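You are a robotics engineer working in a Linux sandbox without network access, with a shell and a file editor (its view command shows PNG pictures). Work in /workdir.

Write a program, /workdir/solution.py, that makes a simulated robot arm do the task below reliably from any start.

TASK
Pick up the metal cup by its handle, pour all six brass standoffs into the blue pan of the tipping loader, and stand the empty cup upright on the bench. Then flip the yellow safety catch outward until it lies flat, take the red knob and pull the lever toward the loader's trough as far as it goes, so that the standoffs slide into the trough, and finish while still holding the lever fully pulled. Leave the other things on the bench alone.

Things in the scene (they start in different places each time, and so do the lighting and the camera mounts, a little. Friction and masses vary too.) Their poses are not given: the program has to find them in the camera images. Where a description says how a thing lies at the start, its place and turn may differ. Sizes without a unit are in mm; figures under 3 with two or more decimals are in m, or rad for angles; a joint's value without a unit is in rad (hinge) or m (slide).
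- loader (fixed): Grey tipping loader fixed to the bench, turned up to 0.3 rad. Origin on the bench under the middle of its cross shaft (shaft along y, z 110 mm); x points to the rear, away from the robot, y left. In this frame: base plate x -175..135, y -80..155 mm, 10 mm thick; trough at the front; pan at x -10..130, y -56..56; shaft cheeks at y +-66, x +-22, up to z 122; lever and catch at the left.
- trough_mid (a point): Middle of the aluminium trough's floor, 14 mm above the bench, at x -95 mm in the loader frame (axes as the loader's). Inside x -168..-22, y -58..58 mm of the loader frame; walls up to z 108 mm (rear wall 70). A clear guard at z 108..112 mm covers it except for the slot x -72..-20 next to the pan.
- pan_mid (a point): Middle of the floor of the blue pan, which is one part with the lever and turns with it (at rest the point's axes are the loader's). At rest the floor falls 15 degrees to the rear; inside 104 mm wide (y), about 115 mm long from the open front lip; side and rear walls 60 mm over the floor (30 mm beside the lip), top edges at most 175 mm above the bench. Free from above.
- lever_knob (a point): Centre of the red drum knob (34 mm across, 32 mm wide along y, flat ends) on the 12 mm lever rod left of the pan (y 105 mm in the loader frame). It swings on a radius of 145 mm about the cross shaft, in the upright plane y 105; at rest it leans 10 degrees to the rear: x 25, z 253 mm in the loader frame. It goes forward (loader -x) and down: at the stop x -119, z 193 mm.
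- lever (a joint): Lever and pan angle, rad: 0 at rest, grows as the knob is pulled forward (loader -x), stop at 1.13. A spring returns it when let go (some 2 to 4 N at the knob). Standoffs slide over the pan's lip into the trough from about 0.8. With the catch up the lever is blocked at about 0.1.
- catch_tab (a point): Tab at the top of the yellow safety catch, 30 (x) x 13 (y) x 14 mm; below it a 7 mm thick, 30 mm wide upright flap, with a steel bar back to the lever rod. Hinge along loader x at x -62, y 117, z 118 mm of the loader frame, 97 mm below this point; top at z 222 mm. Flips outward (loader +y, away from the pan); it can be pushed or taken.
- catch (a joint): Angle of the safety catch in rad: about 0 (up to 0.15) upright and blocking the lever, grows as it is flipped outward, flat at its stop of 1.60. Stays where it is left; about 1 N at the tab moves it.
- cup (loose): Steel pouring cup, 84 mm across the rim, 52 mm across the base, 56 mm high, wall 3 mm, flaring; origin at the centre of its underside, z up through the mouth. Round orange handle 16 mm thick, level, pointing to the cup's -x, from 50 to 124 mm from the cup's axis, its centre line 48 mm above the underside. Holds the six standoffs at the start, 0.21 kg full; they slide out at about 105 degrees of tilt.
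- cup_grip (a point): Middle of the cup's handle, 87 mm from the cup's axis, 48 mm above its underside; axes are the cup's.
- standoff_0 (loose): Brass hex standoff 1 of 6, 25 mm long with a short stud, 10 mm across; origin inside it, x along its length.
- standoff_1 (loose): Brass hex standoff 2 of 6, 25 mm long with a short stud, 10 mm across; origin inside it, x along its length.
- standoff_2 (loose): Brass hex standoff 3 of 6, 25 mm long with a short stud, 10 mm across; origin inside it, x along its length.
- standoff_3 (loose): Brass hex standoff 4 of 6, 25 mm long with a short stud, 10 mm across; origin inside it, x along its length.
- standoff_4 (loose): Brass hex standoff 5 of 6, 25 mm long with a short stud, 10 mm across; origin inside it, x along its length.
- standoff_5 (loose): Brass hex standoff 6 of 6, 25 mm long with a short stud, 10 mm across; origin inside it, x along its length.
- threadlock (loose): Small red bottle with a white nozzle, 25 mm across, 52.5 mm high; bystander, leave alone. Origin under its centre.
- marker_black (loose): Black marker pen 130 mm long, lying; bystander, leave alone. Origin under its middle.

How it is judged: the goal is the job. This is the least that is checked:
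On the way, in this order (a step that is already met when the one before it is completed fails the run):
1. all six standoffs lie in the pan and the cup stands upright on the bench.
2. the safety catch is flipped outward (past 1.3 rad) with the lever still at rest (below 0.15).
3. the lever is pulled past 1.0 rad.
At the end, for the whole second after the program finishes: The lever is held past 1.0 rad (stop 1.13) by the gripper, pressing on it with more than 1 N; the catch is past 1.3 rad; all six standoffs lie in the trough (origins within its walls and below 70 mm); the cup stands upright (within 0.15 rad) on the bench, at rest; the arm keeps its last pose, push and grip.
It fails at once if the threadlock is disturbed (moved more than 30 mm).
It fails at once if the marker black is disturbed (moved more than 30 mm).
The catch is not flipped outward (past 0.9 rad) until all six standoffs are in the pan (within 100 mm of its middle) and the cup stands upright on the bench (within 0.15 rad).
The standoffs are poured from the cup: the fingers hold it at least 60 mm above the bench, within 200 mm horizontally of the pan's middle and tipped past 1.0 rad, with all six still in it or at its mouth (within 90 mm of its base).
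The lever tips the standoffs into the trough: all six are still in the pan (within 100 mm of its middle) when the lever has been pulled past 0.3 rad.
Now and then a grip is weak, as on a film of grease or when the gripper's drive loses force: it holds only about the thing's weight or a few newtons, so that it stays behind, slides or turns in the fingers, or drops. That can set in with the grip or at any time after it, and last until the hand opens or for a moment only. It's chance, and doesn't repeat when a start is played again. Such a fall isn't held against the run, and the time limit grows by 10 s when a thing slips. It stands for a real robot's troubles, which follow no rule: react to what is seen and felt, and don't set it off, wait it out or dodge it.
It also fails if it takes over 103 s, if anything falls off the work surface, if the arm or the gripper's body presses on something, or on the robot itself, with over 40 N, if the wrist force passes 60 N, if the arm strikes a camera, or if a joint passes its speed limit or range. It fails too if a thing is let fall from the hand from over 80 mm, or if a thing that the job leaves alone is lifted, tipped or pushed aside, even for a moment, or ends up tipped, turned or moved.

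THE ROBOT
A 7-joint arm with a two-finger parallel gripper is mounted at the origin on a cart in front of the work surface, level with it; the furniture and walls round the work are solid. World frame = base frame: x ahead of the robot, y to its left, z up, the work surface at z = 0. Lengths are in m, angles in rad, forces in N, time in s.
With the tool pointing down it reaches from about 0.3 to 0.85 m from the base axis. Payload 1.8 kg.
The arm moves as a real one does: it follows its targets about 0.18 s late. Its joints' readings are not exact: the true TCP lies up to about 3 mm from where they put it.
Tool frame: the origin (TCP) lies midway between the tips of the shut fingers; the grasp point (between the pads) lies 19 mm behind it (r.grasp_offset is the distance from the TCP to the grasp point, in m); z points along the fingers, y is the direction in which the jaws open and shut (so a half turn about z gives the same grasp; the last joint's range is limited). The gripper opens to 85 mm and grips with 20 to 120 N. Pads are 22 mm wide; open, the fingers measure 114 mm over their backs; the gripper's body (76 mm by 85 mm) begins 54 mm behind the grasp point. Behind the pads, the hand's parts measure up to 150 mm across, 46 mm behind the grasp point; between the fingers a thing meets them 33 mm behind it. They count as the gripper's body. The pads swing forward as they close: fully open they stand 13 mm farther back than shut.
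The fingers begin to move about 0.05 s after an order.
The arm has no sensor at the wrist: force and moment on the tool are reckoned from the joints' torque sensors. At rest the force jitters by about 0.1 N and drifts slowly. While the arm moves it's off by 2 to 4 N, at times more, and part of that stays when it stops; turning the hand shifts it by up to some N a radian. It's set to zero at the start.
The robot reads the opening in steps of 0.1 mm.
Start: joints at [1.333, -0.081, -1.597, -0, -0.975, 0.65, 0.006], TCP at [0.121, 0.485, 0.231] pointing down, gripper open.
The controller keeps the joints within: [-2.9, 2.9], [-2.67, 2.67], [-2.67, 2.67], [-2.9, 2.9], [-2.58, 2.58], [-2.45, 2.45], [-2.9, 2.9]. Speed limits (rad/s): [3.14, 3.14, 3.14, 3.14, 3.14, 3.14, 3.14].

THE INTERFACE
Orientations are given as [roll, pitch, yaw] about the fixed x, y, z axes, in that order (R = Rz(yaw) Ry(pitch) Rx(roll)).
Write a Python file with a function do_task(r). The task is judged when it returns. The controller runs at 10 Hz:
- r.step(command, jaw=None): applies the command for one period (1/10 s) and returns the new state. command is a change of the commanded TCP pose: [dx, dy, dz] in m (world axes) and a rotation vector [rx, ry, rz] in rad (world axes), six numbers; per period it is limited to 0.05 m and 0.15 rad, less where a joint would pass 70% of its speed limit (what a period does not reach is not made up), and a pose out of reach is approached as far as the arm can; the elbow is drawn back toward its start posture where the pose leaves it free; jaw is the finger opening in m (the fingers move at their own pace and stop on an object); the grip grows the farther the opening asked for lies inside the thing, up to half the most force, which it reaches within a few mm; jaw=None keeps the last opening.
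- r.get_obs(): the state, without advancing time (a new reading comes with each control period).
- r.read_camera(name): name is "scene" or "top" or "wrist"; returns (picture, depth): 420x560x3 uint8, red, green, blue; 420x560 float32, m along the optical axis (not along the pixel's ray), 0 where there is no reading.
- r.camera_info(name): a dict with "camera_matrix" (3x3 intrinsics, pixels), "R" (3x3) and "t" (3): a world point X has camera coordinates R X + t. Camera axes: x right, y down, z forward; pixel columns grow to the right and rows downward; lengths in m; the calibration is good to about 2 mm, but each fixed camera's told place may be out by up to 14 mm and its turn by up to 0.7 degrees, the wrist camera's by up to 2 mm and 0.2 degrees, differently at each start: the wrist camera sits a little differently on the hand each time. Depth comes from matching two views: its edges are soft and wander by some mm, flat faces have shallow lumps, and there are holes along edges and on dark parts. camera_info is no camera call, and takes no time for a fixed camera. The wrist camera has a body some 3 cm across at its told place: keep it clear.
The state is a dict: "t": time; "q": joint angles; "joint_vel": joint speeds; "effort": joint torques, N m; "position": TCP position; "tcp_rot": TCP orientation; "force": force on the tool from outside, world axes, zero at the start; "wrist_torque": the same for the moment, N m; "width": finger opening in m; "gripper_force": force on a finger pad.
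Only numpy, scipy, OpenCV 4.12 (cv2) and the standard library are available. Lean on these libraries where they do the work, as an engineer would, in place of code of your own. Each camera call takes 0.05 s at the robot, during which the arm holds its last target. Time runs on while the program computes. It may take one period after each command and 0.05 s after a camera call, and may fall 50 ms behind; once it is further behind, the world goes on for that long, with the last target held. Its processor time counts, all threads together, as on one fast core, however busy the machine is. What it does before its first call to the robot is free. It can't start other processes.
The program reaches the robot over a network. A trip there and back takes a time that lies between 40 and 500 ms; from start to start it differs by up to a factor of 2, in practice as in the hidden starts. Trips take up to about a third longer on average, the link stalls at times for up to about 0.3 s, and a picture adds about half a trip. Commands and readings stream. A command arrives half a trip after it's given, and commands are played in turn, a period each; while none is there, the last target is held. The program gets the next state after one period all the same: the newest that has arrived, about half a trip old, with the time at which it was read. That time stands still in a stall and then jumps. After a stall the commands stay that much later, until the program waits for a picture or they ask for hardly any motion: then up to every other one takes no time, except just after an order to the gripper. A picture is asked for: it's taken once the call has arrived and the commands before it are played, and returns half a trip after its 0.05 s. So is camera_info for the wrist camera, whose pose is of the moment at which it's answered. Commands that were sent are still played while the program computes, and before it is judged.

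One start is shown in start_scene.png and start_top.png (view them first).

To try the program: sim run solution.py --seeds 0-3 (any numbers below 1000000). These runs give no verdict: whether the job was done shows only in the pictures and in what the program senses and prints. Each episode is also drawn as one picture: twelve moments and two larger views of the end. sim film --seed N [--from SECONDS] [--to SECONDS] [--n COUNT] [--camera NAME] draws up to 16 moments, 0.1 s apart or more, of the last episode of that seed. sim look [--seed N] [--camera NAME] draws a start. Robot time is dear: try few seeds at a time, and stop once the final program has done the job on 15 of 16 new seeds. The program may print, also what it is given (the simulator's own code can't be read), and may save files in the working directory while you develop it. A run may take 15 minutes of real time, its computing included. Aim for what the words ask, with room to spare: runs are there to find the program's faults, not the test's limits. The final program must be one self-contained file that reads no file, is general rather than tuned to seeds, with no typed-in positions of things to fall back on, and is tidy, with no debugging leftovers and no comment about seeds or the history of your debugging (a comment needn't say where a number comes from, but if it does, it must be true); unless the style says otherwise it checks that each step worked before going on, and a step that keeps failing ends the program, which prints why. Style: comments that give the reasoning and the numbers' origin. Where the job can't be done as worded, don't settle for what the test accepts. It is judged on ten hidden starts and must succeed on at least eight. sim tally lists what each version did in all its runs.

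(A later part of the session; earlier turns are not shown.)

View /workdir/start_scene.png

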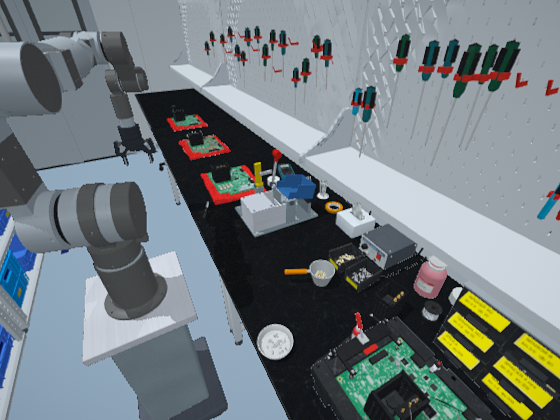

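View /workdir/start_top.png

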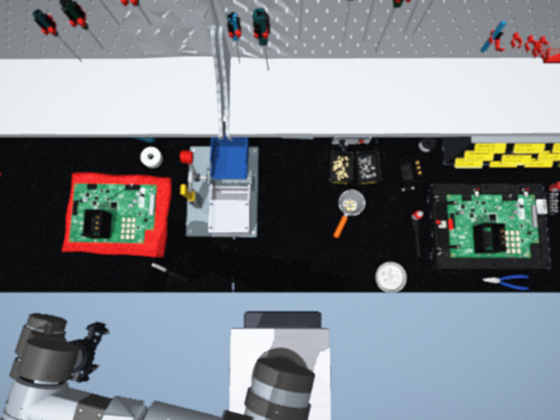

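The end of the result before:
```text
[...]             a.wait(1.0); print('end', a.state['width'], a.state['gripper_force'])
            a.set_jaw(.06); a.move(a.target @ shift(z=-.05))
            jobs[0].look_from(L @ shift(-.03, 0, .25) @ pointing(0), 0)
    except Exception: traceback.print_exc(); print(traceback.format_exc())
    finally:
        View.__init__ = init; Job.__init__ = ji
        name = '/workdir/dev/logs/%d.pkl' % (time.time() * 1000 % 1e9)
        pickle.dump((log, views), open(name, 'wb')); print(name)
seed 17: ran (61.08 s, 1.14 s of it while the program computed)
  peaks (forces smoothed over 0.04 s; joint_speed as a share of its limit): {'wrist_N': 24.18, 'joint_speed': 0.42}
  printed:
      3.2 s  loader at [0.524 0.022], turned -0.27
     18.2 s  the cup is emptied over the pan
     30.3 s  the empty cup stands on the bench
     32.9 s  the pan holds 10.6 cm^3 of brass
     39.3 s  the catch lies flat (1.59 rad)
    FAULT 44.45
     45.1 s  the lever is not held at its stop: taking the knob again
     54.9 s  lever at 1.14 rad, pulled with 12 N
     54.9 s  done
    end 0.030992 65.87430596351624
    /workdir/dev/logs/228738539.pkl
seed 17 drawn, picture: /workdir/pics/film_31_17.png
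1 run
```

```bash
cd /workdir && md5sum solution.py && sim run solution.py --seeds 100-103 --film
```

```text
5741c9ba7890f89cfb9f8f16740dab9d  solution.py
seed 100: ran (49.52 s, 1.19 s of it while the program computed)
  peaks (forces smoothed over 0.04 s; joint_speed as a share of its limit): {'wrist_N': 24.55, 'joint_speed': 0.43}
  printed:
      3.3 s  loader at [0.611 0.101], turned 0.21
     18.7 s  the cup is emptied over the pan
     29.9 s  the empty cup stands on the bench
     32.5 s  the pan holds 9.0 cm^3 of brass
     39.2 s  the catch lies flat (1.59 rad)
     47.1 s  lever at 1.12 rad, pulled with 6 N
     48.2 s  lever at 1.14 rad, pulled with 8 N
     48.2 s  done
seed 101: ran (47.3 s, 1.45 s of it while the program computed)
  peaks (forces smoothed over 0.04 s; joint_speed as a share of its limit): {'wrist_N': 19.42, 'joint_speed': 0.43}
  printed:
      3.3 s  loader at [0.61  0.019], turned 0.04
     18.3 s  the cup is emptied over the pan
     29.6 s  the empty cup stands on the bench
     32.0 s  the pan holds 9.3 cm^3 of brass
     38.4 s  the catch lies flat (1.59 rad)
     45.9 s  lever at 1.13 rad, pulled with 10 N
     45.9 s  done
seed 102: ran (50.48 s, 0.94 s of it while the program computed)
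  peaks (forces smoothed over 0.04 s; joint_speed as a share of its limit): {'wrist_N': 29.63, 'joint_speed': 0.41}
  printed:
      3.5 s  loader at [0.632 0.16 ], turned 0.00
     19.6 s  the cup is emptied over the pan
     31.3 s  the empty cup stands on the bench
     34.4 s  the pan holds 10.8 cm^3 of brass
     41.7 s  the catch lies flat (1.60 rad)
     49.1 s  lever at 1.14 rad, pulled with 15 N
     49.1 s  done
seed 103: ran (49.42 s, 1.29 s of it while the program computed)
  peaks (forces smoothed over 0.04 s; joint_speed as a share of its limit): {'wrist_N': 27.27, 'joint_speed': 0.41}
  printed:
      3.5 s  loader at [0.593 0.011], turned -0.01
     18.6 s  the cup is emptied over the pan
     29.7 s  the empty cup stands on the bench
     32.0 s  the pan holds 10.8 cm^3 of brass
     39.3 s  the catch lies flat (1.59 rad)
     46.9 s  lever at 1.12 rad, pulled with 6 N
     48.1 s  lever at 1.14 rad, pulled with 9 N
     48.1 s  done
seed 100 drawn, picture: /workdir/pics/film_35_100.png
seed 101 drawn, picture: /workdir/pics/film_35_101.png
seed 102 drawn, picture: /workdir/pics/film_35_102.png
seed 103 drawn, picture: /workdir/pics/film_35_103.png
4 run
```

View /workdir/pics/film_35_100.png

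View /workdir/pics/film_35_102.png

```bash
cd /workdir && sim film --help; sim film --seed 100 --from 42 --to 49.5 --n 6 --camera top
```

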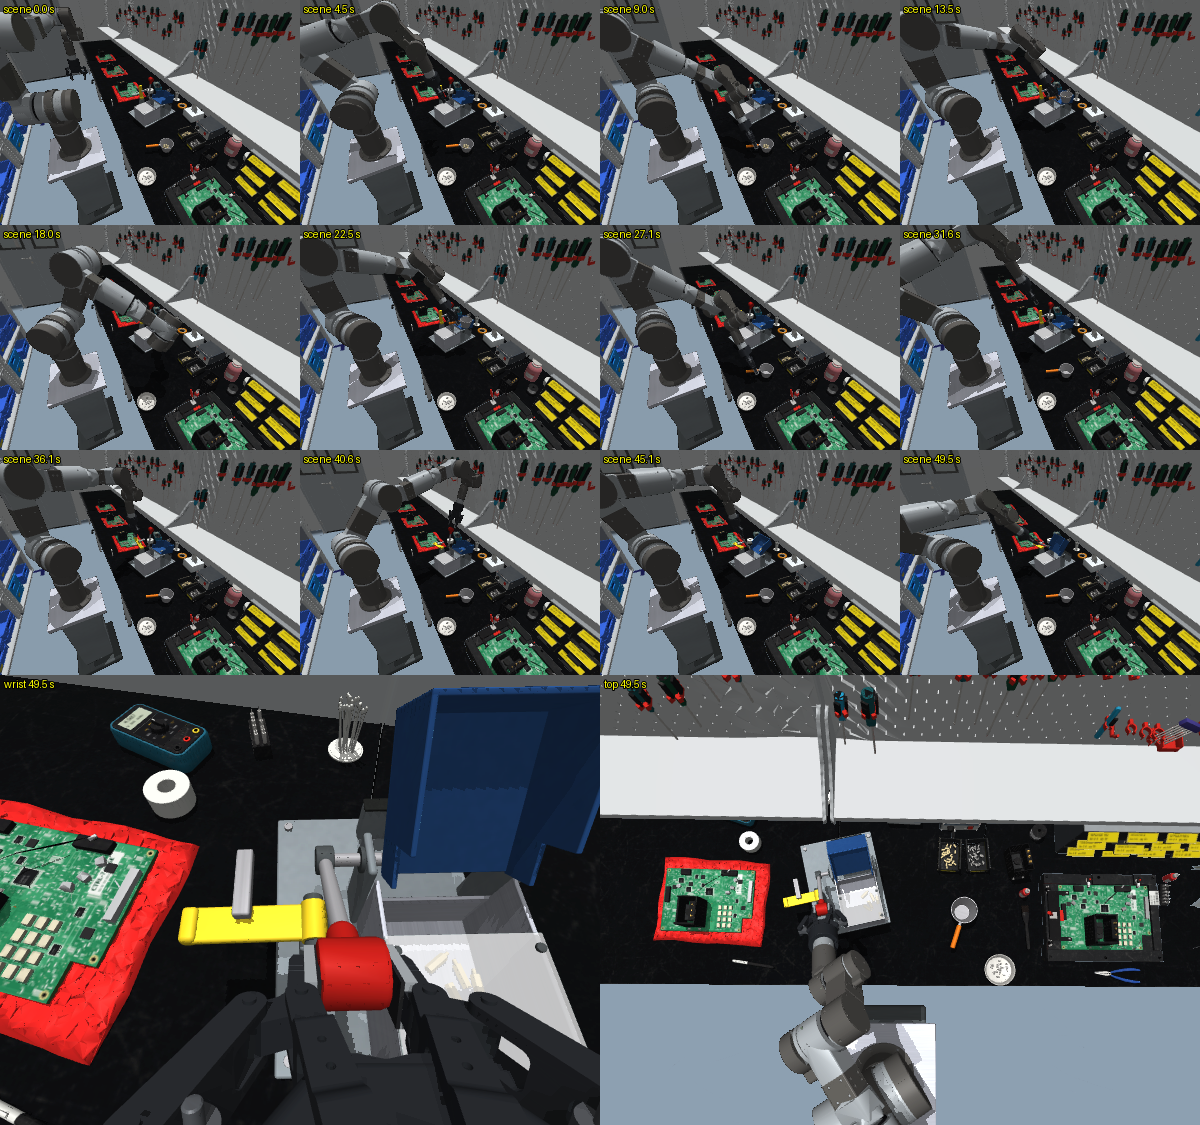

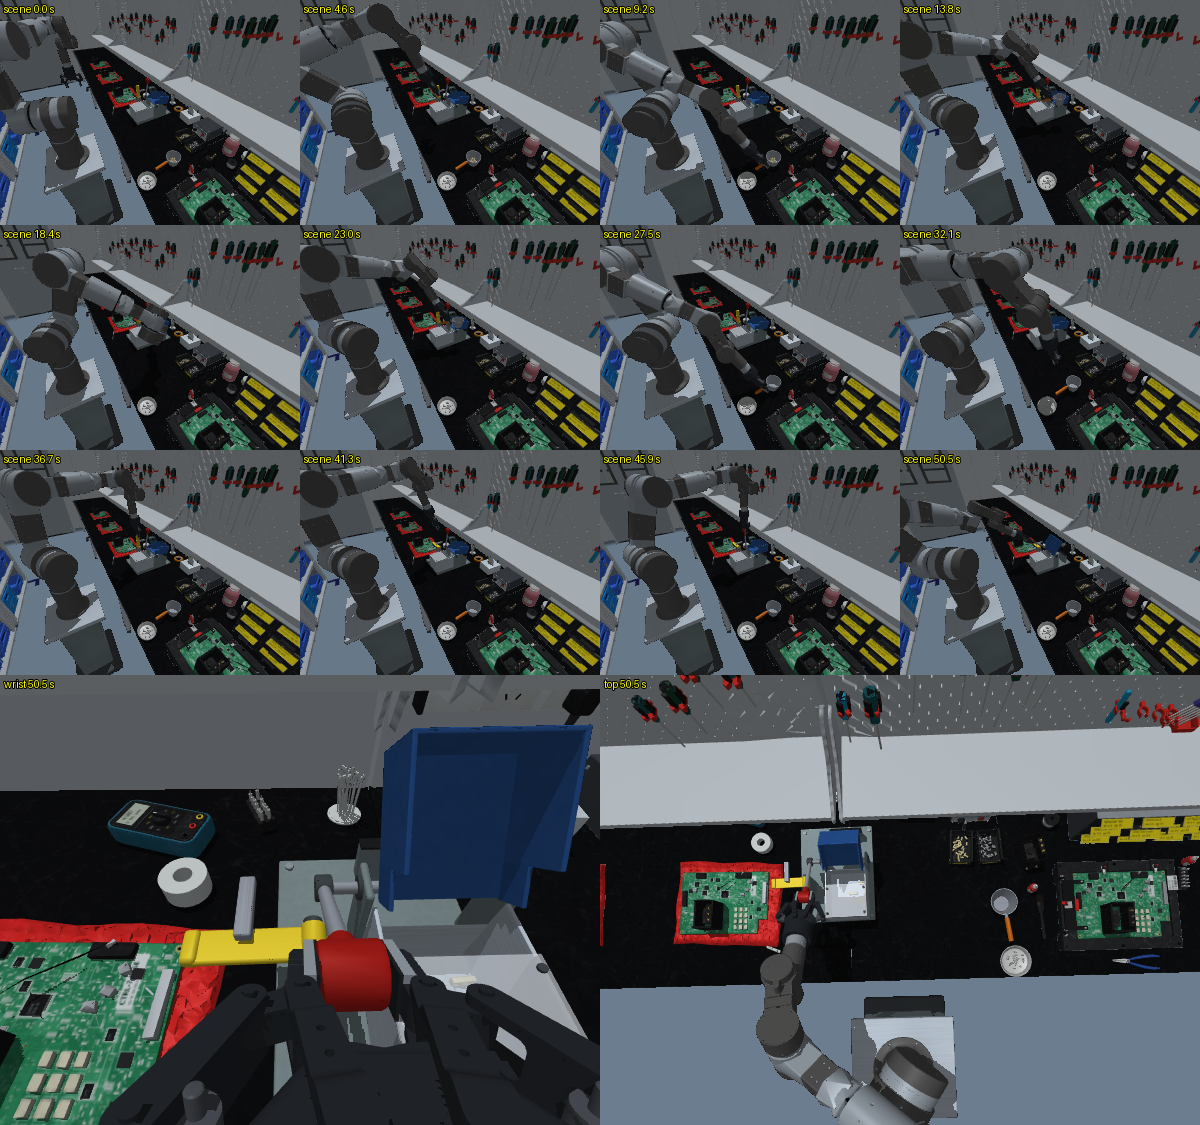

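```text
usage: sim film [-h] [--seed SEED] [--from START] [--to STOP] [--n N]
                [--camera CAMERA]

options:
  -h, --help       show this help message and exit
  --seed SEED
  --from START
  --to STOP
  --n N
  --camera CAMERA
picture: /workdir/pics/part_6_100.png
```

View /workdir/pics/part_6_100.png

```bash
cd /workdir && sim film --seed 102 --from 41.5 --to 50.4 --n 4 --camera wrist; cd dev; python3 - <<'E'
import pickle,glob,os,numpy as np
for f in sorted(glob.glob('logs/*.pkl'),key=os.path.getmtime)[-14:]:
    log,_=pickle.load(open(f,'rb'))
    F=np.array([np.linalg.norm(o['force']) for o,_,_ in log]); i=F.argmax(); o=log[i][0]
    print(f, round(F[i],1), round(o['t'],1), o['position'].round(3), round(o['width'],4), o['force'].round(1))
E
```

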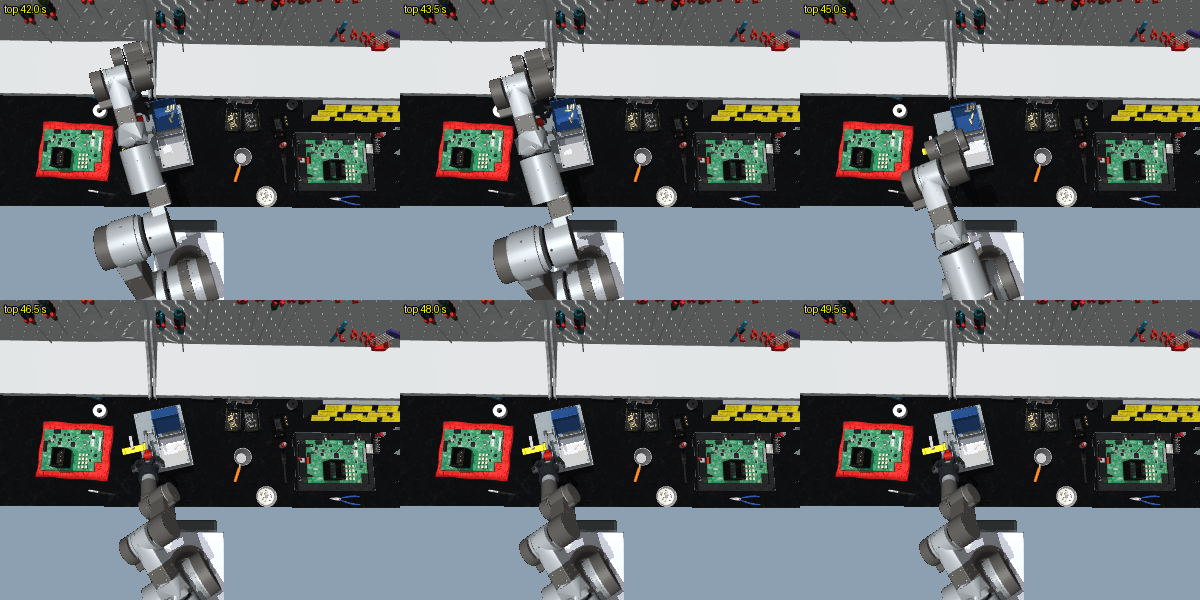

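```text
picture: /workdir/pics/part_7_102.png
logs/226880513.pkl 13.4 25.0 [ 0.509 -0.164  0.034] 0.0143 [1.8 9.7 9.1]
logs/226961880.pkl 6.5 12.4 [ 0.493 -0.35   0.067] 0.0143 [-1.8  0.2 -6.3]
logs/227094578.pkl 14.9 45.0 [ 0.469 -0.248  0.026] 0.0143 [-7.2  5.2 11.9]
logs/227215448.pkl 23.2 48.5 [0.54  0.206 0.212] 0.0311 [ 17.1   4.  -15.2]
logs/227455879.pkl 23.6 70.9 [0.445 0.232 0.184] 0.0311 [ 20.8 -11.2  -0.1]
logs/227653305.pkl 21.5 18.3 [ 0.372 -0.146  0.084] 0.0156 [ 3.4 -3.1 21. ]
logs/227855322.pkl 13.8 42.1 [0.463 0.019 0.229] 0.0311 [11.3  3.7 -7.1]
logs/227856953.pkl 21.3 44.4 [0.538 0.232 0.218] 0.0311 [19.2  4.4 -8.2]
logs/227860006.pkl 23.2 44.8 [0.556 0.233 0.197] 0.0311 [-13.5  -4.5  18.3]
logs/227877949.pkl 22.2 43.1 [0.563 0.178 0.186] 0.031 [20.6 -5.7 -5.9]
logs/228145983.pkl 33.6 46.6 [0.545 0.121 0.242] 0.0325 [-26.3  14.   15.5]
logs/228382014.pkl 21.8 89.5 [0.423 0.139 0.183] 0.031 [20.4 -5.  -6. ]
logs/228551411.pkl 22.1 67.2 [0.541 0.202 0.189] 0.031 [-5.2  1.  21.5]
logs/228738539.pkl 27.8 55.4 [0.444 0.149 0.184] 0.031 [26.4 -8.4 -1.4]
```

```bash
cd /workdir && cat > dev/cnt.py <<'E'
# usage: cnt.py seed:t_pan:t_end ... -> dev/d.png: wrist replay at the pan check and at the end, top at the end
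import sys,subprocess,cv2,numpy as np
rows=[]
for a in sys.argv[1:]:
    s,t,e=a.split(':'); row=[]
    for cam,tt in (('wrist',t),('wrist',e),('top',e)):
        o=subprocess.run(f'sim film --seed {s} --from {tt} --to {tt} --n 1 --camera {cam}',shell=True,capture_output=True,text=True,cwd='/workdir')
        im=cv2.imread(o.stdout.split()[-1]); 
        if im is None: print(o.stdout,o.stderr)
        row.append(im)
    print(s,[i.shape for i in row])
    cv2.putText(row[0],s,(5,40),0,.8,(0,0,255),2)
    rows.append(np.hstack(row))
cv2.imwrite('/workdir/dev/d.png',np.vstack(rows))
E
python3 dev/cnt.py 100:32.3:49.4 101:31.8:47.2 102:34.2:50.4 103:31.8:49.3
```

```text
100 [(450, 1200, 3), (450, 1200, 3), (450, 1200, 3)]
101 [(450, 1200, 3), (450, 1200, 3), (450, 1200, 3)]
102 [(450, 1200, 3), (450, 1200, 3), (450, 1200, 3)]
103 [(450, 1200, 3), (450, 1200, 3), (450, 1200, 3)]
```

```bash
cd /workdir && python3 - <<'E'
import cv2,numpy as np
im=cv2.imread('dev/d.png')
im=np.hstack([im[:,i*1200:i*1200+600] for i in range(3)])
cv2.imwrite('dev/d.png',im)
E
sed -i 's/row.append(im)/row.append(im[:,:600])/' dev/cnt.py
```

View /workdir/dev/d.png

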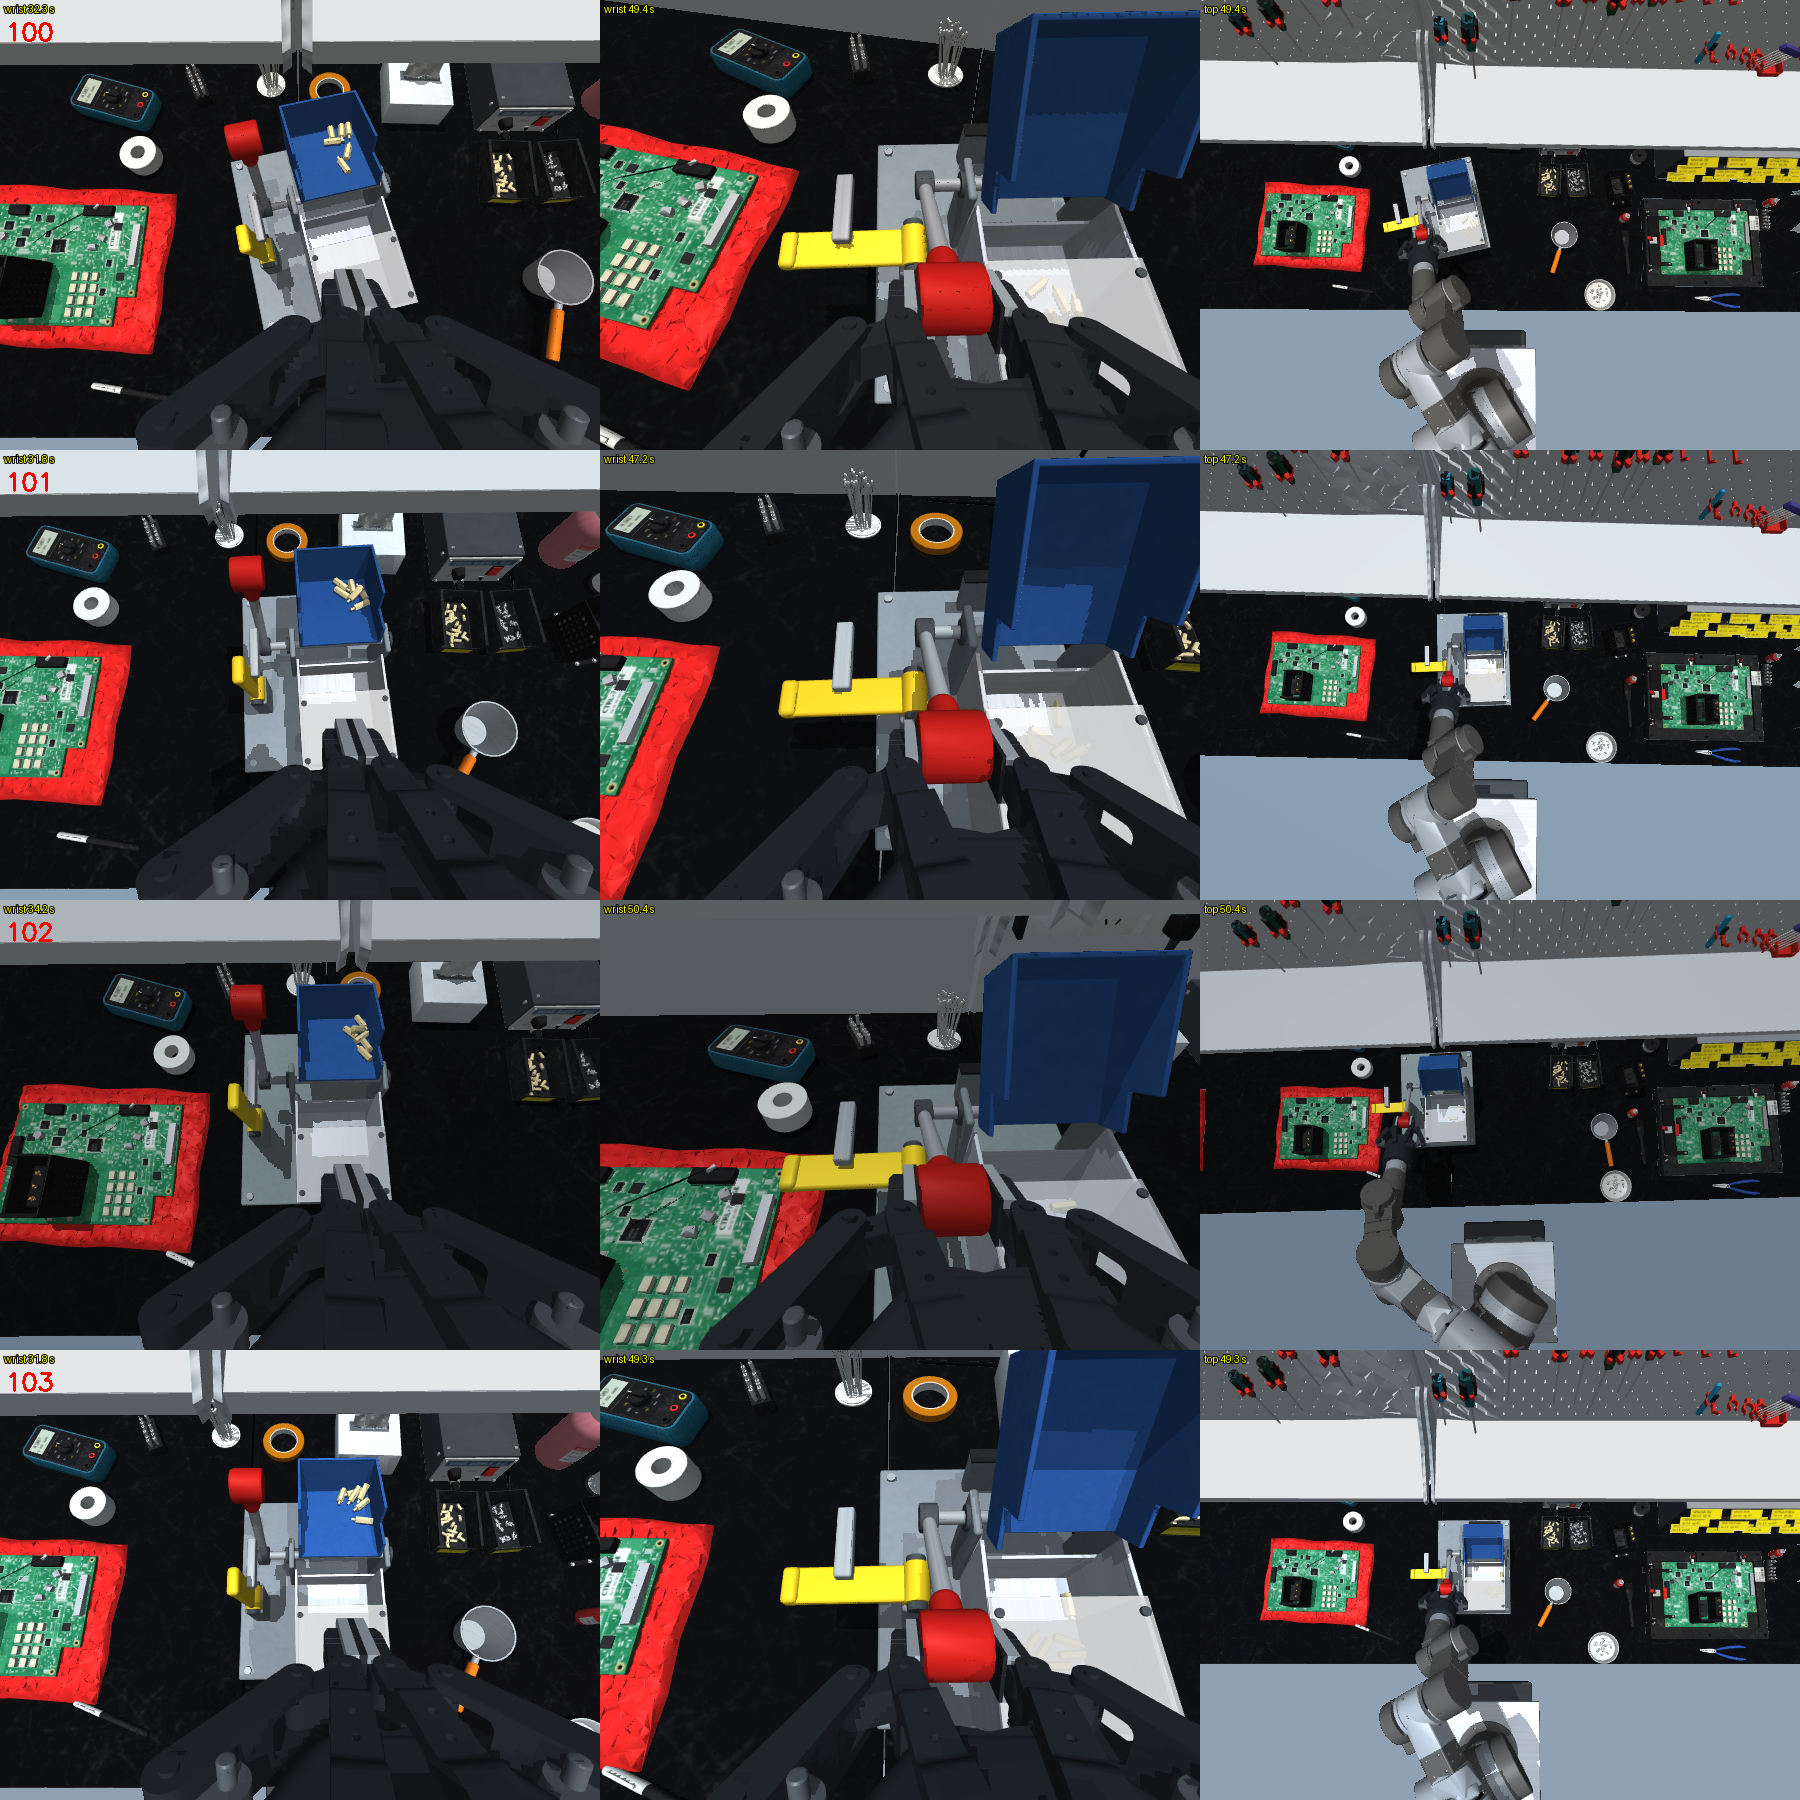

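```bash
cd /workdir && sim run solution.py --seeds 104-109 --film
```

```text
seed 104: ran (47.18 s, 0.94 s of it while the program computed)
  peaks (forces smoothed over 0.04 s; joint_speed as a share of its limit): {'wrist_N': 24.86, 'joint_speed': 0.44}
  printed:
      3.4 s  loader at [0.57  0.037], turned -0.05
     17.6 s  the cup is emptied over the pan
     28.9 s  the empty cup stands on the bench
     31.4 s  the pan holds 11.5 cm^3 of brass
     38.1 s  the catch lies flat (1.59 rad)
     45.8 s  lever at 1.12 rad, pulled with 8 N
     45.8 s  done
seed 105: ran (49.07 s, 1.02 s of it while the program computed)
  peaks (forces smoothed over 0.04 s; joint_speed as a share of its limit): {'wrist_N': 23.8, 'joint_speed': 0.43}
  printed:
      3.4 s  loader at [0.546 0.106], turned -0.01
     19.0 s  the cup is emptied over the pan
     30.8 s  the empty cup stands on the bench
     33.6 s  the pan holds 9.7 cm^3 of brass
     40.1 s  the catch lies flat (1.59 rad)
     47.7 s  lever at 1.14 rad, pulled with 10 N
     47.7 s  done
seed 106: ran (49.01 s, 1.03 s of it while the program computed)
  peaks (forces smoothed over 0.04 s; joint_speed as a share of its limit): {'wrist_N': 24.56, 'joint_speed': 0.43}
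  printed:
      3.7 s  loader at [0.495 0.153], turned 0.02
     19.3 s  the cup is emptied over the pan
     30.4 s  the empty cup stands on the bench
     33.3 s  the pan holds 12.0 cm^3 of brass
     40.0 s  the catch lies flat (1.58 rad)
     47.7 s  lever at 1.14 rad, pulled with 13 N
     47.7 s  done
seed 107: ran (63.36 s, 2.04 s of it while the program computed)
  peaks (forces smoothed over 0.04 s; joint_speed as a share of its limit): {'wrist_N': 21.37, 'joint_speed': 0.43}
  printed:
      3.5 s  loader at [0.632 0.102], turned 0.13
     11.8 s  the cup is not firmly in the fingers
     31.6 s  the cup is emptied over the pan
     44.0 s  the empty cup stands on the bench
     47.1 s  the pan holds 9.6 cm^3 of brass
     54.3 s  the catch lies flat (1.60 rad)
     62.0 s  lever at 1.13 rad, pulled with 8 N
     62.0 s  done
seed 108: ran (48.22 s, 1.0 s of it while the program computed)
  peaks (forces smoothed over 0.04 s; joint_speed as a share of its limit): {'wrist_N': 30.0, 'joint_speed': 0.42}
  printed:
      3.3 s  loader at [0.544 0.149], turned -0.06
     18.6 s  the cup is emptied over the pan
     29.6 s  the empty cup stands on the bench
     32.5 s  the pan holds 10.4 cm^3 of brass
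     39.5 s  the catch lies flat (1.59 rad)
     46.9 s  lever at 1.14 rad, pulled with 13 N
     46.9 s  done
seed 109: ran (51.68 s, 1.2 s of it while the program computed)
  peaks (forces smoothed over 0.04 s; joint_speed as a share of its limit): {'wrist_N': 25.98, 'joint_speed': 0.41}
  printed:
      3.5 s  loader at [0.591 0.094], turned -0.11
     20.0 s  the cup is emptied over the pan
     32.5 s  the empty cup stands on the bench
     35.3 s  the pan holds 12.1 cm^3 of brass
     42.8 s  the catch lies flat (1.59 rad)
     50.3 s  lever at 1.14 rad, pulled with 12 N
     50.3 s  done
seed 104 drawn, picture: /workdir/pics/film_41_104.png
seed 105 drawn, picture: /workdir/pics/film_41_105.png
seed 106 drawn, picture: /workdir/pics/film_41_106.png
seed 107 drawn, picture: /workdir/pics/film_41_107.png
seed 108 drawn, picture: /workdir/pics/film_41_108.png
seed 109 drawn, picture: /workdir/pics/film_41_109.png
6 run
```

```bash
cd /workdir && cat > dev/cnt.py <<'E'
# usage: cnt.py seed:t_pan:t_end ... -> dev/d.png: zoomed pan, wrist at the end, top at the start blended with the end
import sys,subprocess,cv2,numpy as np
def fr(s,tt,cam):
    o=subprocess.run(f'sim film --seed {s} --from {tt} --to {tt} --n 1 --camera {cam}',shell=True,capture_output=True,text=True,cwd='/workdir')
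    return cv2.imread(o.stdout.split()[-1])[:,:600]
rows=[]
for a in sys.argv[1:]:
    s,t,e=a.split(':')
    p=fr(s,t,'wrist'); h=cv2.cvtColor(p,cv2.COLOR_BGR2HSV); m=((h[...,0]>100)&(h[...,0]<118)&(h[...,1]>140)&(h[...,2]>30)).astype(np.uint8)
    n,l,st,c=cv2.connectedComponentsWithStats(m); x,y=c[1+st[1:,4].argmax()].astype(int)
    p=cv2.resize(cv2.getRectSubPix(p,(120,120),(float(x),float(y))),(300,300),interpolation=cv2.INTER_CUBIC)
    w=cv2.resize(fr(s,e,'wrist')[75:375,250:550],(300,300))
    t0,t1=fr(s,0,'top')[90:340],fr(s,e,'top')[90:340]
    cv2.putText(p,s,(5,25),0,.8,(0,0,255),2)
    rows.append(np.hstack([p,w,cv2.resize(t0[:,50:550],(600,300)),cv2.resize(t1[:,50:550],(600,300))]))
cv2.imwrite('/workdir/dev/d.png',np.vstack(rows))
E
python3 dev/cnt.py 104:31.2:47.1 105:33.4:49 106:33.1:48.9 107:46.9:63.3 108:32.3:48.1 109:35.1:51.6; sim film --seed 107 --from 9 --to 22 --n 12 --camera wrist
```

View /workdir/dev/d.png

```text
picture: /workdir/pics/part_44_107.png
```

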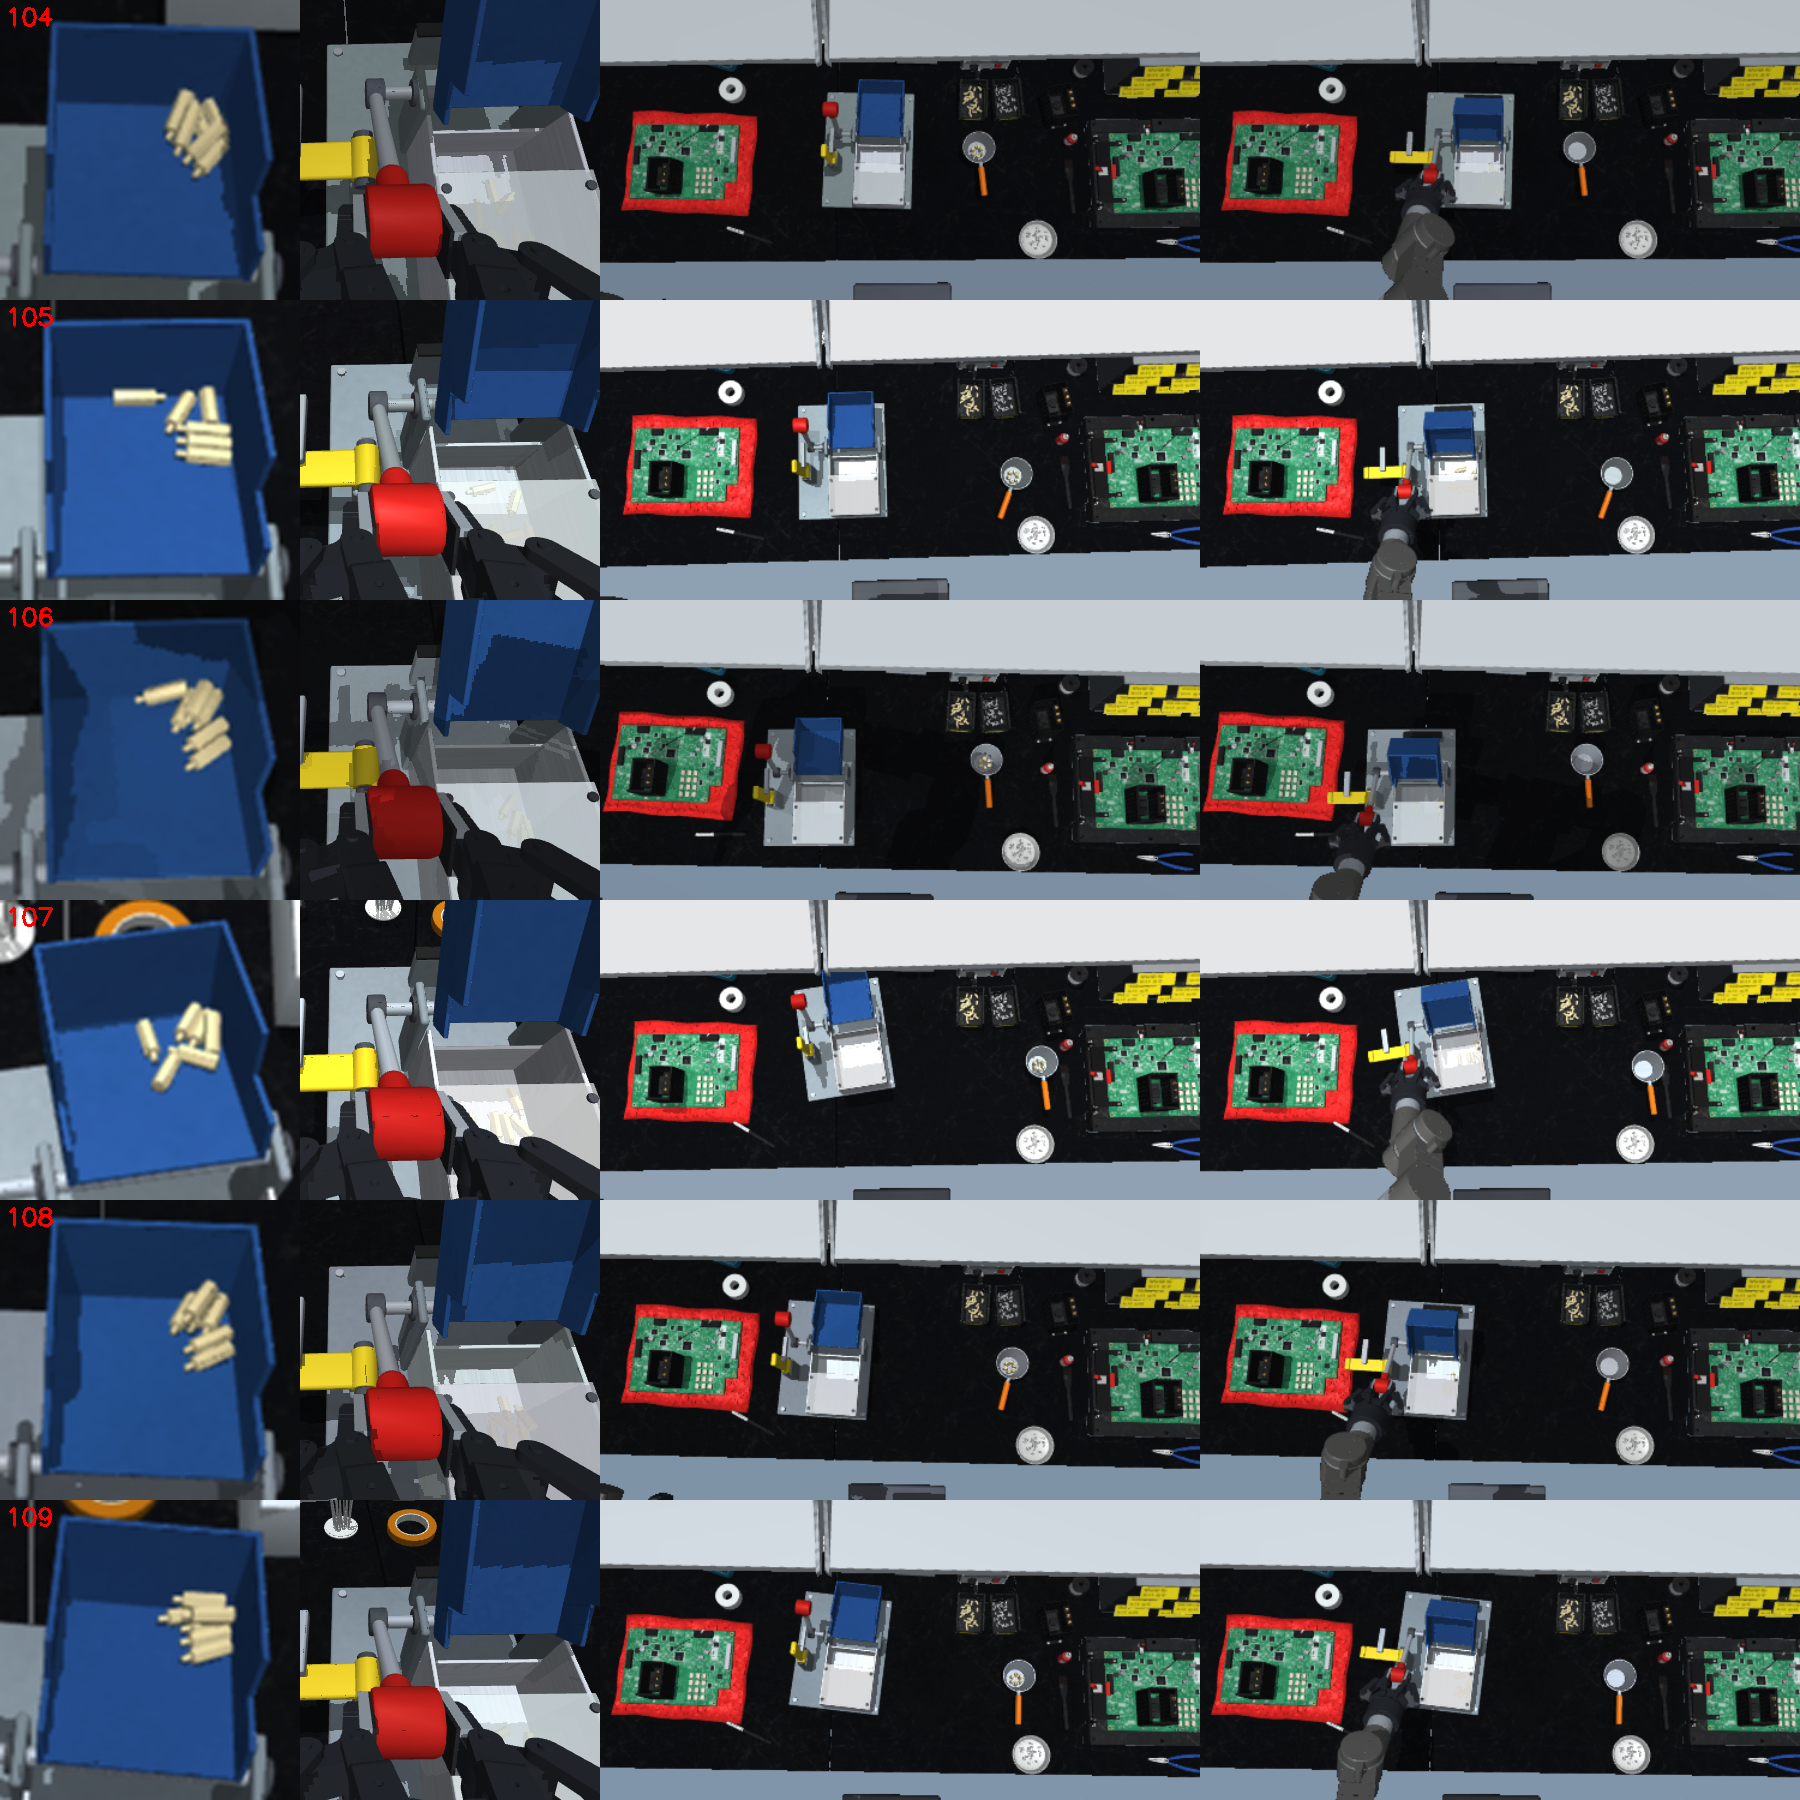

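View /workdir/pics/part_44_107.png

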